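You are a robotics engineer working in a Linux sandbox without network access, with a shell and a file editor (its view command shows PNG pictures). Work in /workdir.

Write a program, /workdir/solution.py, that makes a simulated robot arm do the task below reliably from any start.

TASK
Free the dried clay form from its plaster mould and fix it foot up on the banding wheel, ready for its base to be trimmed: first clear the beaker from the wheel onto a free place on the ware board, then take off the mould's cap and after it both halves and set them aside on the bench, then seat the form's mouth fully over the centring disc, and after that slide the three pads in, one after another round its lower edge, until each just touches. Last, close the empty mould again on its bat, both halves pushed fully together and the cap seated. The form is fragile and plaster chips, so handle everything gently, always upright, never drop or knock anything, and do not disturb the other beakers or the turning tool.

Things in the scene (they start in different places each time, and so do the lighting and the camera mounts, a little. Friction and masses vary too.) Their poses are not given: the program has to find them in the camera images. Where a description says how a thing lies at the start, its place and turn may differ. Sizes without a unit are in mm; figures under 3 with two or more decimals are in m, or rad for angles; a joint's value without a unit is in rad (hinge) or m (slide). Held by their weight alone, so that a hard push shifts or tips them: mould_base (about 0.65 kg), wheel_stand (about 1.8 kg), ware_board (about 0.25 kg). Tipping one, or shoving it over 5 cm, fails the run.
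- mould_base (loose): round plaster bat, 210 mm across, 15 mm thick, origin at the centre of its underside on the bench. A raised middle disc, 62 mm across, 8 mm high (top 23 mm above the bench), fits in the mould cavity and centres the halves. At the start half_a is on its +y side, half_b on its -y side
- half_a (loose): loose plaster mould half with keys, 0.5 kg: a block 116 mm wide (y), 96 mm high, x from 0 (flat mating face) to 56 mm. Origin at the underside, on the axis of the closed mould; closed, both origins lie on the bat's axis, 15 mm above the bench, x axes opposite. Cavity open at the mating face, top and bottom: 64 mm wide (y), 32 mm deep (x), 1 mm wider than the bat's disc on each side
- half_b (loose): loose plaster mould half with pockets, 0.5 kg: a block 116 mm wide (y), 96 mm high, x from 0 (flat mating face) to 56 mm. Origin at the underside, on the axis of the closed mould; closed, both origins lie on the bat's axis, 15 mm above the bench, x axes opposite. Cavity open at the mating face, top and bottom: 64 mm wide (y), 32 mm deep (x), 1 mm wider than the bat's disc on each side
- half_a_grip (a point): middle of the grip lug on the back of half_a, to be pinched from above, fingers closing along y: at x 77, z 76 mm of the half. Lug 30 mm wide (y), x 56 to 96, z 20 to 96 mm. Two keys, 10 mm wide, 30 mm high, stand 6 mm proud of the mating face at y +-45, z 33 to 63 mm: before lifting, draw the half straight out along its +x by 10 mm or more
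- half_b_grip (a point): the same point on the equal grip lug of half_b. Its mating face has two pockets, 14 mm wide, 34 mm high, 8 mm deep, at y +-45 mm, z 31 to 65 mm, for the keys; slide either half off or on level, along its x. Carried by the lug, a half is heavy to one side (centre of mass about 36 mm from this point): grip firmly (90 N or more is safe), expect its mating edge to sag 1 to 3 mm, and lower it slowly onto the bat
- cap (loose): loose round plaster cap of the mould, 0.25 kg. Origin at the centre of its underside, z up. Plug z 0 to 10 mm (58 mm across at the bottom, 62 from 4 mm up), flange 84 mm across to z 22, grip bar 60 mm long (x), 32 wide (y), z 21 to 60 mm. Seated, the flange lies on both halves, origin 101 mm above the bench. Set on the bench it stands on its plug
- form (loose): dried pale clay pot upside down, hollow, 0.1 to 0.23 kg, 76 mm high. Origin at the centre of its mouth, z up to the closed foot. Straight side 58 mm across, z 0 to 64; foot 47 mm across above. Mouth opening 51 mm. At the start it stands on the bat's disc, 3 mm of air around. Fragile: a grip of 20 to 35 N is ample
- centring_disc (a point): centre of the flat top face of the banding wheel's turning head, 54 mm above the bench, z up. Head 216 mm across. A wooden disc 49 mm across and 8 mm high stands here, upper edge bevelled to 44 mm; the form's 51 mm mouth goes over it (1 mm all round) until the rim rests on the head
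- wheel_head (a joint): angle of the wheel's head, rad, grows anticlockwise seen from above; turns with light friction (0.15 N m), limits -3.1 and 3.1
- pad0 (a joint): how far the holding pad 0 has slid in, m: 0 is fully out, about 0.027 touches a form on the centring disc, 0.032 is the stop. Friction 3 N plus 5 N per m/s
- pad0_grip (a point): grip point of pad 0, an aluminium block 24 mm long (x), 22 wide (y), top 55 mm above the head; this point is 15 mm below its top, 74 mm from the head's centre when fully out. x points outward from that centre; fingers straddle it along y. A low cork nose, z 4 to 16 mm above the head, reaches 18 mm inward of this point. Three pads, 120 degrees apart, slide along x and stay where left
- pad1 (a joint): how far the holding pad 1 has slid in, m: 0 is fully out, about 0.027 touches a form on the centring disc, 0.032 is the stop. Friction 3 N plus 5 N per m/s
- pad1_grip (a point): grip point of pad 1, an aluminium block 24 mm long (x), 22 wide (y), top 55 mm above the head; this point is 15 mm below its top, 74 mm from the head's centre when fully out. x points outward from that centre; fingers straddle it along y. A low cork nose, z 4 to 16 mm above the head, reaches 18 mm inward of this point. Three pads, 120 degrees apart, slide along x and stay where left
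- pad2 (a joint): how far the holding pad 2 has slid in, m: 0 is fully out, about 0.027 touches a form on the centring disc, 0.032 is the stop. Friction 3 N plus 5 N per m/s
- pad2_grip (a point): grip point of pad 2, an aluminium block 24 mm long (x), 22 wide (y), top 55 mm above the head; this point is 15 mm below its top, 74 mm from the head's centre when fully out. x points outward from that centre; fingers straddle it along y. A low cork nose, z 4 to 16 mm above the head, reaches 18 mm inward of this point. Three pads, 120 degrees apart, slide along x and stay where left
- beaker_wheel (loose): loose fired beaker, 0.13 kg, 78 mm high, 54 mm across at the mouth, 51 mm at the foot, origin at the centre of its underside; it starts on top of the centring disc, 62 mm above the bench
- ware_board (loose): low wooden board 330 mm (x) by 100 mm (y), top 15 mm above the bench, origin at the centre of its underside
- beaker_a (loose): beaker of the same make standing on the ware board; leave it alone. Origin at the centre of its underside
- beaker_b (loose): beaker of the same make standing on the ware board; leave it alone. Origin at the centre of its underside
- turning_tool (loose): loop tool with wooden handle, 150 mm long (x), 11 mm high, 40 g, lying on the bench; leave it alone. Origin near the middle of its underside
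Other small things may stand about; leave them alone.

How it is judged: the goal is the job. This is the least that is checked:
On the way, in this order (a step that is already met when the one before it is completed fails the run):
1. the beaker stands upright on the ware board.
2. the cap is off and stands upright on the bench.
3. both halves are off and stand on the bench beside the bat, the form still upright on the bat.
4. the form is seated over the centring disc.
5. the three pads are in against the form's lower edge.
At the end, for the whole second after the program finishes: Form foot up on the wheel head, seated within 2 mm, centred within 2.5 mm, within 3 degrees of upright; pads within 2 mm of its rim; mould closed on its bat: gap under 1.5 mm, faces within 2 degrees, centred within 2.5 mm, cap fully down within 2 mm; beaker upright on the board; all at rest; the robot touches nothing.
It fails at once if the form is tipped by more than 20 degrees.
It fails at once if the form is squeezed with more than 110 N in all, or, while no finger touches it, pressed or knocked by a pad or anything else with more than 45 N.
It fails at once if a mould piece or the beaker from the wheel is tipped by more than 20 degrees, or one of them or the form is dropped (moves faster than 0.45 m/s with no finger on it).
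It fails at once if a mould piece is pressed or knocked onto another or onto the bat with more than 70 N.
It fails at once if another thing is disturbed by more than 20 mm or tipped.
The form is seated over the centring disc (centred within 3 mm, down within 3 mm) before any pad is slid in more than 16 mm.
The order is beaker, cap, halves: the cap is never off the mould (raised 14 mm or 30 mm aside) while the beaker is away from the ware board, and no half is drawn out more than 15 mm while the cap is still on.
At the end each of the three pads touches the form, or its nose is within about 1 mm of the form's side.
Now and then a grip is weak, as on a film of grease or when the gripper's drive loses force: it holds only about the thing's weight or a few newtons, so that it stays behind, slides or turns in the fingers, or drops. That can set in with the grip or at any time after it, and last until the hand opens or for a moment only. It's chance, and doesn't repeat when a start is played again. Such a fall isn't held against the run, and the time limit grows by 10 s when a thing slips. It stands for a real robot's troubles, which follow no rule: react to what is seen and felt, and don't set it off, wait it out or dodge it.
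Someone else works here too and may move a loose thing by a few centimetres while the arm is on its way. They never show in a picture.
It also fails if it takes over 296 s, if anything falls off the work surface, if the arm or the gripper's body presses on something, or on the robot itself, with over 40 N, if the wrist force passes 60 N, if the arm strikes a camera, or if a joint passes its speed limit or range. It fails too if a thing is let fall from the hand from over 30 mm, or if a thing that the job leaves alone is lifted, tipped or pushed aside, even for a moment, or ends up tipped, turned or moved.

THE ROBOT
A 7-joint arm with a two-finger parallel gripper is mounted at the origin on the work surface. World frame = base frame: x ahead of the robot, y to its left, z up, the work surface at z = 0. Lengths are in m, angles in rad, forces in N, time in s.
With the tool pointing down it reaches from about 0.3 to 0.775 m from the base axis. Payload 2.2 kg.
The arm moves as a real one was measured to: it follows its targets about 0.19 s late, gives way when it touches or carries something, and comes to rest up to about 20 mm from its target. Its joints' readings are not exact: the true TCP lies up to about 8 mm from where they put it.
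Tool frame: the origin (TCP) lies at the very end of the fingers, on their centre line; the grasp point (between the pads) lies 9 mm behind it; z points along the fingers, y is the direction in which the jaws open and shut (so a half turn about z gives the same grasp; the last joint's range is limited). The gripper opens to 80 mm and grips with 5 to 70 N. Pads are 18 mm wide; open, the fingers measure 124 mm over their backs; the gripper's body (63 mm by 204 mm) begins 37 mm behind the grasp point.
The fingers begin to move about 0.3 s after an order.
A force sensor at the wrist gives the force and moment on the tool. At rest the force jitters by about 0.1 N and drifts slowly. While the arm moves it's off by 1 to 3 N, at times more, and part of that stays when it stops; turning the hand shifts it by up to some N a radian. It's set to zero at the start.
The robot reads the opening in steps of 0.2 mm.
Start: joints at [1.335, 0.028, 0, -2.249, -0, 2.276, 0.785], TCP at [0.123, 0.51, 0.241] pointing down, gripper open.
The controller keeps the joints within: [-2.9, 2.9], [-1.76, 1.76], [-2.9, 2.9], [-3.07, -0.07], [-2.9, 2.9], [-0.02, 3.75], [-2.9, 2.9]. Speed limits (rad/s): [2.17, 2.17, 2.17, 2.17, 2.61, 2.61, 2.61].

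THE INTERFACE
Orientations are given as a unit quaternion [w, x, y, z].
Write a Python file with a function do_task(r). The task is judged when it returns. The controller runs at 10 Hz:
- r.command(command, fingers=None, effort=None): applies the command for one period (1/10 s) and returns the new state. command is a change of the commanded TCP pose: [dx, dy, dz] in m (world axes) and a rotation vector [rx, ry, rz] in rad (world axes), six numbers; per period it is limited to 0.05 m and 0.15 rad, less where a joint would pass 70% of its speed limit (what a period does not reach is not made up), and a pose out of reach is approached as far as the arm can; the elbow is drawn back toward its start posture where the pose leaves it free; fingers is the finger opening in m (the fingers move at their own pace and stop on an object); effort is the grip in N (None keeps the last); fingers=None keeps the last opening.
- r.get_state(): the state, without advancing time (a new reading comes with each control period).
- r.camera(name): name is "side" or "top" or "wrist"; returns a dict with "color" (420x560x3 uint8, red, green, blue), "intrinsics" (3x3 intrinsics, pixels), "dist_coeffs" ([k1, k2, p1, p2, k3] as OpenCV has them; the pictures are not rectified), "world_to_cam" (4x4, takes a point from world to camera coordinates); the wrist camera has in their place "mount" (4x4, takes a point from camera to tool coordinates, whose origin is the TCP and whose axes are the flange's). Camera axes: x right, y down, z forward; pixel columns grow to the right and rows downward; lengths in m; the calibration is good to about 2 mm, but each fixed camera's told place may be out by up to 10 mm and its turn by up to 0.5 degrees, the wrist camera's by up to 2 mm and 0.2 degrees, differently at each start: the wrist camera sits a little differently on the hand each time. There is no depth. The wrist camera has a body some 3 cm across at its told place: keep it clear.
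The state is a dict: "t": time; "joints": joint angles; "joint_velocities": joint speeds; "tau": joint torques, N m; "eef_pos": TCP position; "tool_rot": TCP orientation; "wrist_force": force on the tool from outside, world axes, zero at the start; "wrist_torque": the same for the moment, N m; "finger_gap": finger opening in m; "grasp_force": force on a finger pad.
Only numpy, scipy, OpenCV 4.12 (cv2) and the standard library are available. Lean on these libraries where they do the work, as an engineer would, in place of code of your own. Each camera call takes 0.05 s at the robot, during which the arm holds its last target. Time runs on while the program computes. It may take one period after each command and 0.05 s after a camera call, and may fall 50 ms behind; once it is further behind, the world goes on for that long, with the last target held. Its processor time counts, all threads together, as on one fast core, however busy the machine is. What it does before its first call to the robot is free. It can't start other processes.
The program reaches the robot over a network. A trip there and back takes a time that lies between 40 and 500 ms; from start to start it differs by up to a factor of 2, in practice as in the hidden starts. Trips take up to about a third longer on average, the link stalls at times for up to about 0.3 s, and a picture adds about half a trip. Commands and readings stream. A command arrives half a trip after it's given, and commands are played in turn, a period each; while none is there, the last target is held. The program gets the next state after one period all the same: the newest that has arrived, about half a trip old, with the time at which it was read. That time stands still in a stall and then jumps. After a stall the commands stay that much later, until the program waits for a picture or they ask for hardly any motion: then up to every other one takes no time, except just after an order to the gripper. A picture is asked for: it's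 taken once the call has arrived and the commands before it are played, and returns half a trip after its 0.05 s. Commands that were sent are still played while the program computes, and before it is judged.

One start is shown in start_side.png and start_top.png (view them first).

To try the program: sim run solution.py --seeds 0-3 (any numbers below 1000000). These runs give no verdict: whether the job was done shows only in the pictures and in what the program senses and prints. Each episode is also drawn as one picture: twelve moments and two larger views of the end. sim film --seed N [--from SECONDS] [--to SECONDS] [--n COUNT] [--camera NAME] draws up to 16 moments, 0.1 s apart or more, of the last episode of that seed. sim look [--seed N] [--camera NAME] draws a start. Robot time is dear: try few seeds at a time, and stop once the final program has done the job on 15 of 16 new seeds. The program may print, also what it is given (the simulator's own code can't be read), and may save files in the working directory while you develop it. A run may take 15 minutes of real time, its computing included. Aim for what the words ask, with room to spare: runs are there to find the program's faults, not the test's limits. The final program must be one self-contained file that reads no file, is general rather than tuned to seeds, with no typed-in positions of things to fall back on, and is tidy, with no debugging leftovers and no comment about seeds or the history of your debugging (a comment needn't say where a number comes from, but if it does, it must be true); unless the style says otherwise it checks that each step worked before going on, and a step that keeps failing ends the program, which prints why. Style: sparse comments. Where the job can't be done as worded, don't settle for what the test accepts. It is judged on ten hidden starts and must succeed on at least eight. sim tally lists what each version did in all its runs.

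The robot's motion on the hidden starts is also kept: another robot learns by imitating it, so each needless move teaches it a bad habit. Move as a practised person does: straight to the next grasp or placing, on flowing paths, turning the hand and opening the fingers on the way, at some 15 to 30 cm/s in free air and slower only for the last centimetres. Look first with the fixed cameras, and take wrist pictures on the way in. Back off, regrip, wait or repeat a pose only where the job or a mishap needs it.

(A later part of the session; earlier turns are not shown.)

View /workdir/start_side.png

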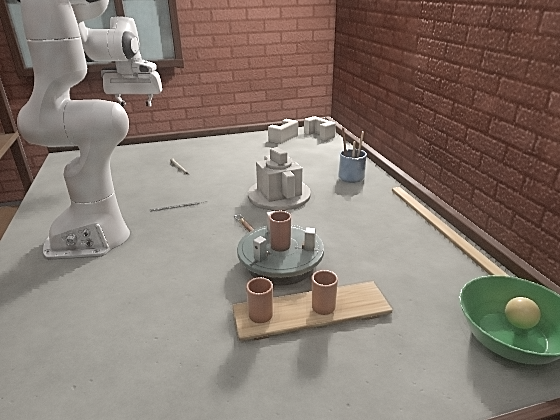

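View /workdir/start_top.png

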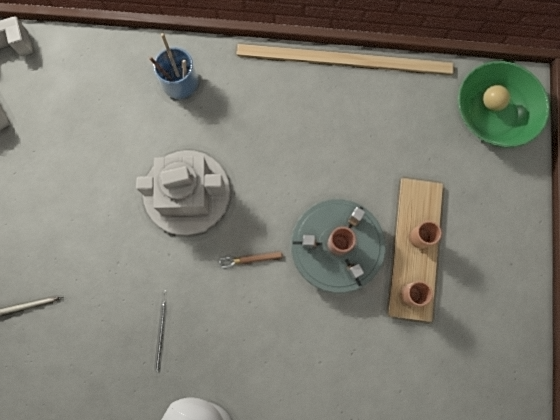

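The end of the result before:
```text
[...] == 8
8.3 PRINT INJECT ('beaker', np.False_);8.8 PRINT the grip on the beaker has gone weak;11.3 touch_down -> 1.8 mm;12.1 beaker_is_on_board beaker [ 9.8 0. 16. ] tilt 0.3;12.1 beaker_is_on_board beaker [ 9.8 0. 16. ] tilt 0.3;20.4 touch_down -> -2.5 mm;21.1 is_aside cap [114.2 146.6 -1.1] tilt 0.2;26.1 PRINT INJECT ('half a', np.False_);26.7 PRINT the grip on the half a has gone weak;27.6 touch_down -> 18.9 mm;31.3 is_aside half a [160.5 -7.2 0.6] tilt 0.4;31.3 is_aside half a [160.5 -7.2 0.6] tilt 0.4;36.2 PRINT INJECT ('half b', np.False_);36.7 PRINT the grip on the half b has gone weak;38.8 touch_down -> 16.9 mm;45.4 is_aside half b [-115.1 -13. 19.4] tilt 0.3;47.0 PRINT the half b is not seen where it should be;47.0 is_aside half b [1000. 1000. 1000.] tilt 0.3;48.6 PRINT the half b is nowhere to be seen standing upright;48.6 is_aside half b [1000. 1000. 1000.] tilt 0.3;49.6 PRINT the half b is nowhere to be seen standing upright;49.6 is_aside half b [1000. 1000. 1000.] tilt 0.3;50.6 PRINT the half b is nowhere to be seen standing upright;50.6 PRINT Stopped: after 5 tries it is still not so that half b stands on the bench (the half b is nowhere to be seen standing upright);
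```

```bash
cd /workdir && python3 dev/show.py 7 ev 51 60 | grep -v misread; python3 dev/show.py 7 p 51 60; cp /tmp/p.png /tmp/p2.png; python3 dev/show.py 8 ev 26 48 | grep -v misread; python3 dev/show.py 8 p 25 48; python3 dev/show.py 8 v 9 10 11 12 14 15 16 17 18 19 20 21
```

View /tmp/p2.png

View /tmp/p.png

View /tmp/m.png

```text
51.7 touch_down -> 1.7 mm
52.3 VIEW 17 v=[  2.  -1.   7.  -4. -10.   0.]
52.3   find wheel 0.42 [491.9 -279.1 2.5 | -0.08 -0.21 53.0] d=[0.6 -0.1 0.1 | -0.08 -0.21 0.0]
52.3   fit wheel 0.70 [491.9 -279.2 2.5 | -0.10 -0.26 53.0] d=[0.0 -0.0 0.0 | -0.02 -0.05 0.0]
52.3   fit_from form 0.72 [491.8 -278.9 58.1 | 0.27 0.32 -7.1] d=[-0.6 0.1 -0.1 | 0.22 0.46 0.0]
52.3 CHECK form_is_seated form [ 0.1  0.2 55.6] tilt 0.4
52.6 CHECK pad 1 from 3.8: short -67.8 lat 0.4 z 2.8
52.6 PRINT pad 1 is not felt against the form
54.6 VIEW 18 v=[-1.  0.  1. -2. -1.  3.]
54.6   find wheel 0.53 [492.3 -275.7 2.5 | -0.03 0.01 56.4] d=[0.5 3.5 -0.0 | -0.03 0.01 3.4]
54.6   fit wheel 0.56 [492.3 -275.7 2.5 | -0.03 0.01 56.4] d=[-0.0 -0.0 -0.0 | -0.00 0.00 -0.0]
57.5 CHECK pad 1 from 3.8: short -5.4 lat -0.5 z -1.3
57.5 PRINT pad 1 is not felt against the form
58.3 CHECK pad 1 from 3.7: short 2.5 lat -1.5 z -0.6
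58.3 PRINT the hand has met something on its way
59.0 CHECK pad 1 from 3.7: short 19.3 lat -6.2 z 0.1
59.0 PRINT the hand has met something on its way
59.1 CHECK pad 1 from 3.7: short 14.6 lat -4.4 z 3.6
59.1 PRINT the hand has met something on its way
59.1 PRINT Stopped: after 5 tries it is still not so that pad 1 touches the form (the hand has met something on its way)
26.1 PRINT INJECT ('half a', np.False_)
26.7 PRINT the grip on the half a has gone weak
27.0 VIEW 8 v=[ 1. -1.  0.  1.  1. -5.]
27.0   fit half a 0.25 [499.3 208.9 23.7 | 0.38 -0.19 98.2] d=[-0.0 0.3 -0.5 | 0.36 0.05 0.0]
27.0   fit_from half a 0.88 [495.1 236.9 3.1 | 17.73 2.35 98.3] d=[-4.1 28.0 -20.6 | 17.35 2.52 0.1]
27.0 measure_in_hand -> [-46.7 0.2 -89.2 | 0.01 -17.90 -0.0] gap 30.0
27.6 touch_down -> 18.9 mm
27.9 VIEW 9 v=[ -2.  19. -10.  11. -16.  13.]
27.9   fit half a 0.86 [495.3 236.3 3.3 | 17.28 2.22 98.3] d=[-0.0 -1.0 0.6 | -0.52 -0.05 -0.0]
27.9   fit_from half a 0.86 [495.3 236.3 3.3 | 17.28 2.22 98.3] d=[0.0 0.0 -0.0 | -0.00 -0.00 0.0]
27.9 measure_in_hand -> [-47.6 0.3 -88.5 | 0.02 -17.38 -0.1] gap 30.0
29.0 VIEW 10 v=[ -3.  26. -13.   2.  -0. -13.]
29.0   fit half a 0.56 [495.6 238.6 2.0 | 14.57 1.55 98.2] d=[0.6 -5.2 2.6 | -2.43 -0.33 -0.0]
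29.0   fit_from half a 0.81 [495.7 236.5 3.5 | 12.42 1.26 98.1] d=[0.1 -2.1 1.6 | -2.15 -0.27 -0.1]
29.0 measure_in_hand -> [-55.0 0.6 -84.4 | 0.06 -12.76 -0.1] gap 29.7
29.4 VIEW 11 v=[  6.  -6.   3.  -0.  -7. -10.]
29.4   fit half a 0.44 [494.4 247.3 -5.7 | 12.90 1.42 98.3] d=[0.1 -0.3 -2.0 | 0.48 0.07 -0.0]
29.4   fit_from half a 0.80 [495.4 238.6 2.2 | 7.11 0.59 98.2] d=[1.0 -8.8 7.9 | -5.79 -0.82 -0.1]
29.4 measure_in_hand -> [-64.1 0.7 -78.6 | 0.08 -7.39 -0.2] gap 30.0
31.3 VIEW 12 v=[-0. -1. -1. -1.  2. -1.]
31.3   fit_from half a 0.82 [496.7 233.8 3.7 | 0.30 -0.32 97.7] d=[1.3 -4.8 0.6 | 0.30 -0.31 -0.5]
31.3 CHECK is_aside half a [160.5  -7.2   0.6] tilt 0.4
31.3 CHECK is_aside half a [160.5  -7.2   0.6] tilt 0.4
33.9 VIEW 13 v=[ 2.  1.  0. -0. -2.  9.]
33.9   find bat+half b 0.66 [510.9 73.6 3.0 | -0.09 0.03 98.2] d=[-1.3 -0.3 -0.0 | -0.09 0.03 0.1]
33.9   fit bat+half b 0.74 [510.8 73.6 3.0 | -0.11 0.04 98.2] d=[-0.1 -0.0 -0.0 | -0.02 0.01 0.0]
33.9   fit bat 0.63 [510.7 73.4 3.1 | -0.08 0.03 98.2] d=[-0.1 -0.2 -0.0 | -0.00 -0.00 0.0]
33.9   fit half b 0.75 [510.9 73.6 18.1 | -0.02 -0.01 -81.9] d=[0.2 -0.0 0.0 | -0.02 -0.01 0.0]
33.9   find half b 0.75 [511.0 73.5 18.0 | -0.09 -0.05 -81.9] d=[0.1 -0.1 -0.1 | -0.09 -0.05 -0.0]
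33.9   fit half b 0.75 [511.0 73.4 18.0 | -0.09 -0.06 -81.9] d=[-0.0 -0.0 0.0 | -0.01 -0.01 0.0]
35.6 pick -> [75.1 0.0 -67.4 | 0.00 0.00 -180.0] gap 29.7
36.2 PRINT INJECT ('half b', np.False_)
36.7 PRINT the grip on the half b has gone weak
36.9 VIEW 14 v=[ 2.  0. -0. -1.  7.  9.]
36.9   fit half b 0.11 [522.1 33.0 34.5 | 0.96 0.04 -82.1] d=[-0.1 0.9 0.1 | 0.95 0.13 -0.0]
36.9   fit_from half b 0.68 [524.4 17.1 18.9 | -11.36 -1.69 -82.2] d=[2.3 -15.9 -15.7 | -12.32 -1.74 -0.1]
36.9 measure_in_hand -> [59.8 -0.1 -82.9 | -0.03 11.48 180.0] gap 30.0
38.8 touch_down -> 16.9 mm
39.0 VIEW 15 v=[-1. -2. -0.  2.  0. -5.]
39.0   fit half b 0.09 [517.7 34.0 19.4 | -11.77 -1.86 -82.0] d=[0.1 -0.7 -1.1 | -0.36 -0.05 -0.0]
39.0   fit_from half b 0.67 [528.7 -44.3 3.2 | -53.94 -7.70 -82.2] d=[11.1 -78.3 -16.2 | -42.16 -5.94 -0.1]
39.0 measure_in_hand -> [-20.0 -0.0 -100.3 | -0.02 54.42 180.0] gap 30.0
40.1 VIEW 16 v=[  0. -22.   3.  -5.   3.  -8.]
40.1   fit half b 0.69 [526.2 -56.3 4.1 | -50.87 -6.97 -81.5] d=[-0.9 6.7 -1.6 | 3.03 0.40 -0.1]
40.1   fit_from half b 0.70 [526.1 -55.8 3.5 | -50.44 -6.91 -81.5] d=[-0.1 0.6 -0.6 | 0.43 0.06 -0.0]
40.1 measure_in_hand -> [-13.2 -0.1 -101.9 | -0.00 51.36 179.9] gap 29.7
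42.5 VIEW 17 v=[ 11. -16.   4.   2. -19.   7.]
42.5   fit half b 0.38 [527.5 -86.2 9.4 | -41.89 -5.41 -81.5] d=[-2.7 20.1 5.1 | 8.69 1.20 -0.1]
42.5   fit_from half b 0.74 [525.2 -70.4 5.6 | -33.06 -4.04 -81.7] d=[-2.3 15.8 -3.8 | 8.85 1.26 -0.1]
42.5 measure_in_hand -> [23.1 -0.1 -100.8 | 0.01 33.65 179.9] gap 30.0
45.4 VIEW 18 v=[-0. -1. -0. -0.  1. -2.]
45.4   fit_from half b 0.16 [526.3 -70.4 18.7 | -0.16 0.10 -82.1] d=[1.1 -0.0 0.7 | -0.16 0.10 -0.4]
45.4   find half b 0.35 [540.0 -38.6 22.3 | -0.23 0.08 -87.9] d=[13.8 31.8 3.6 | -0.24 0.07 -5.8]
45.4   fit half b 0.36 [540.0 -38.6 22.5 | -0.27 0.12 -87.9] d=[-0.0 -0.0 0.2 | -0.04 0.03 0.0]
45.4 CHECK is_aside half b [-115.1  -13.    19.4] tilt 0.3
47.0 VIEW 19 v=[-1. -0. -0. -3.  3. -4.]
47.0   find half b 0.12 [538.4 -37.5 23.1 | -0.03 0.00 -86.2] d=[-1.5 1.1 0.7 | -0.03 0.00 1.7]
47.0   fit half b 0.12 [538.4 -37.4 23.0 | -0.03 0.00 -86.2] d=[-0.1 0.0 -0.1 | 0.00 0.00 0.0]
47.0 PRINT the half b is not seen where it should be
47.0 CHECK is_aside half b [1000. 1000. 1000.] tilt 0.3
```

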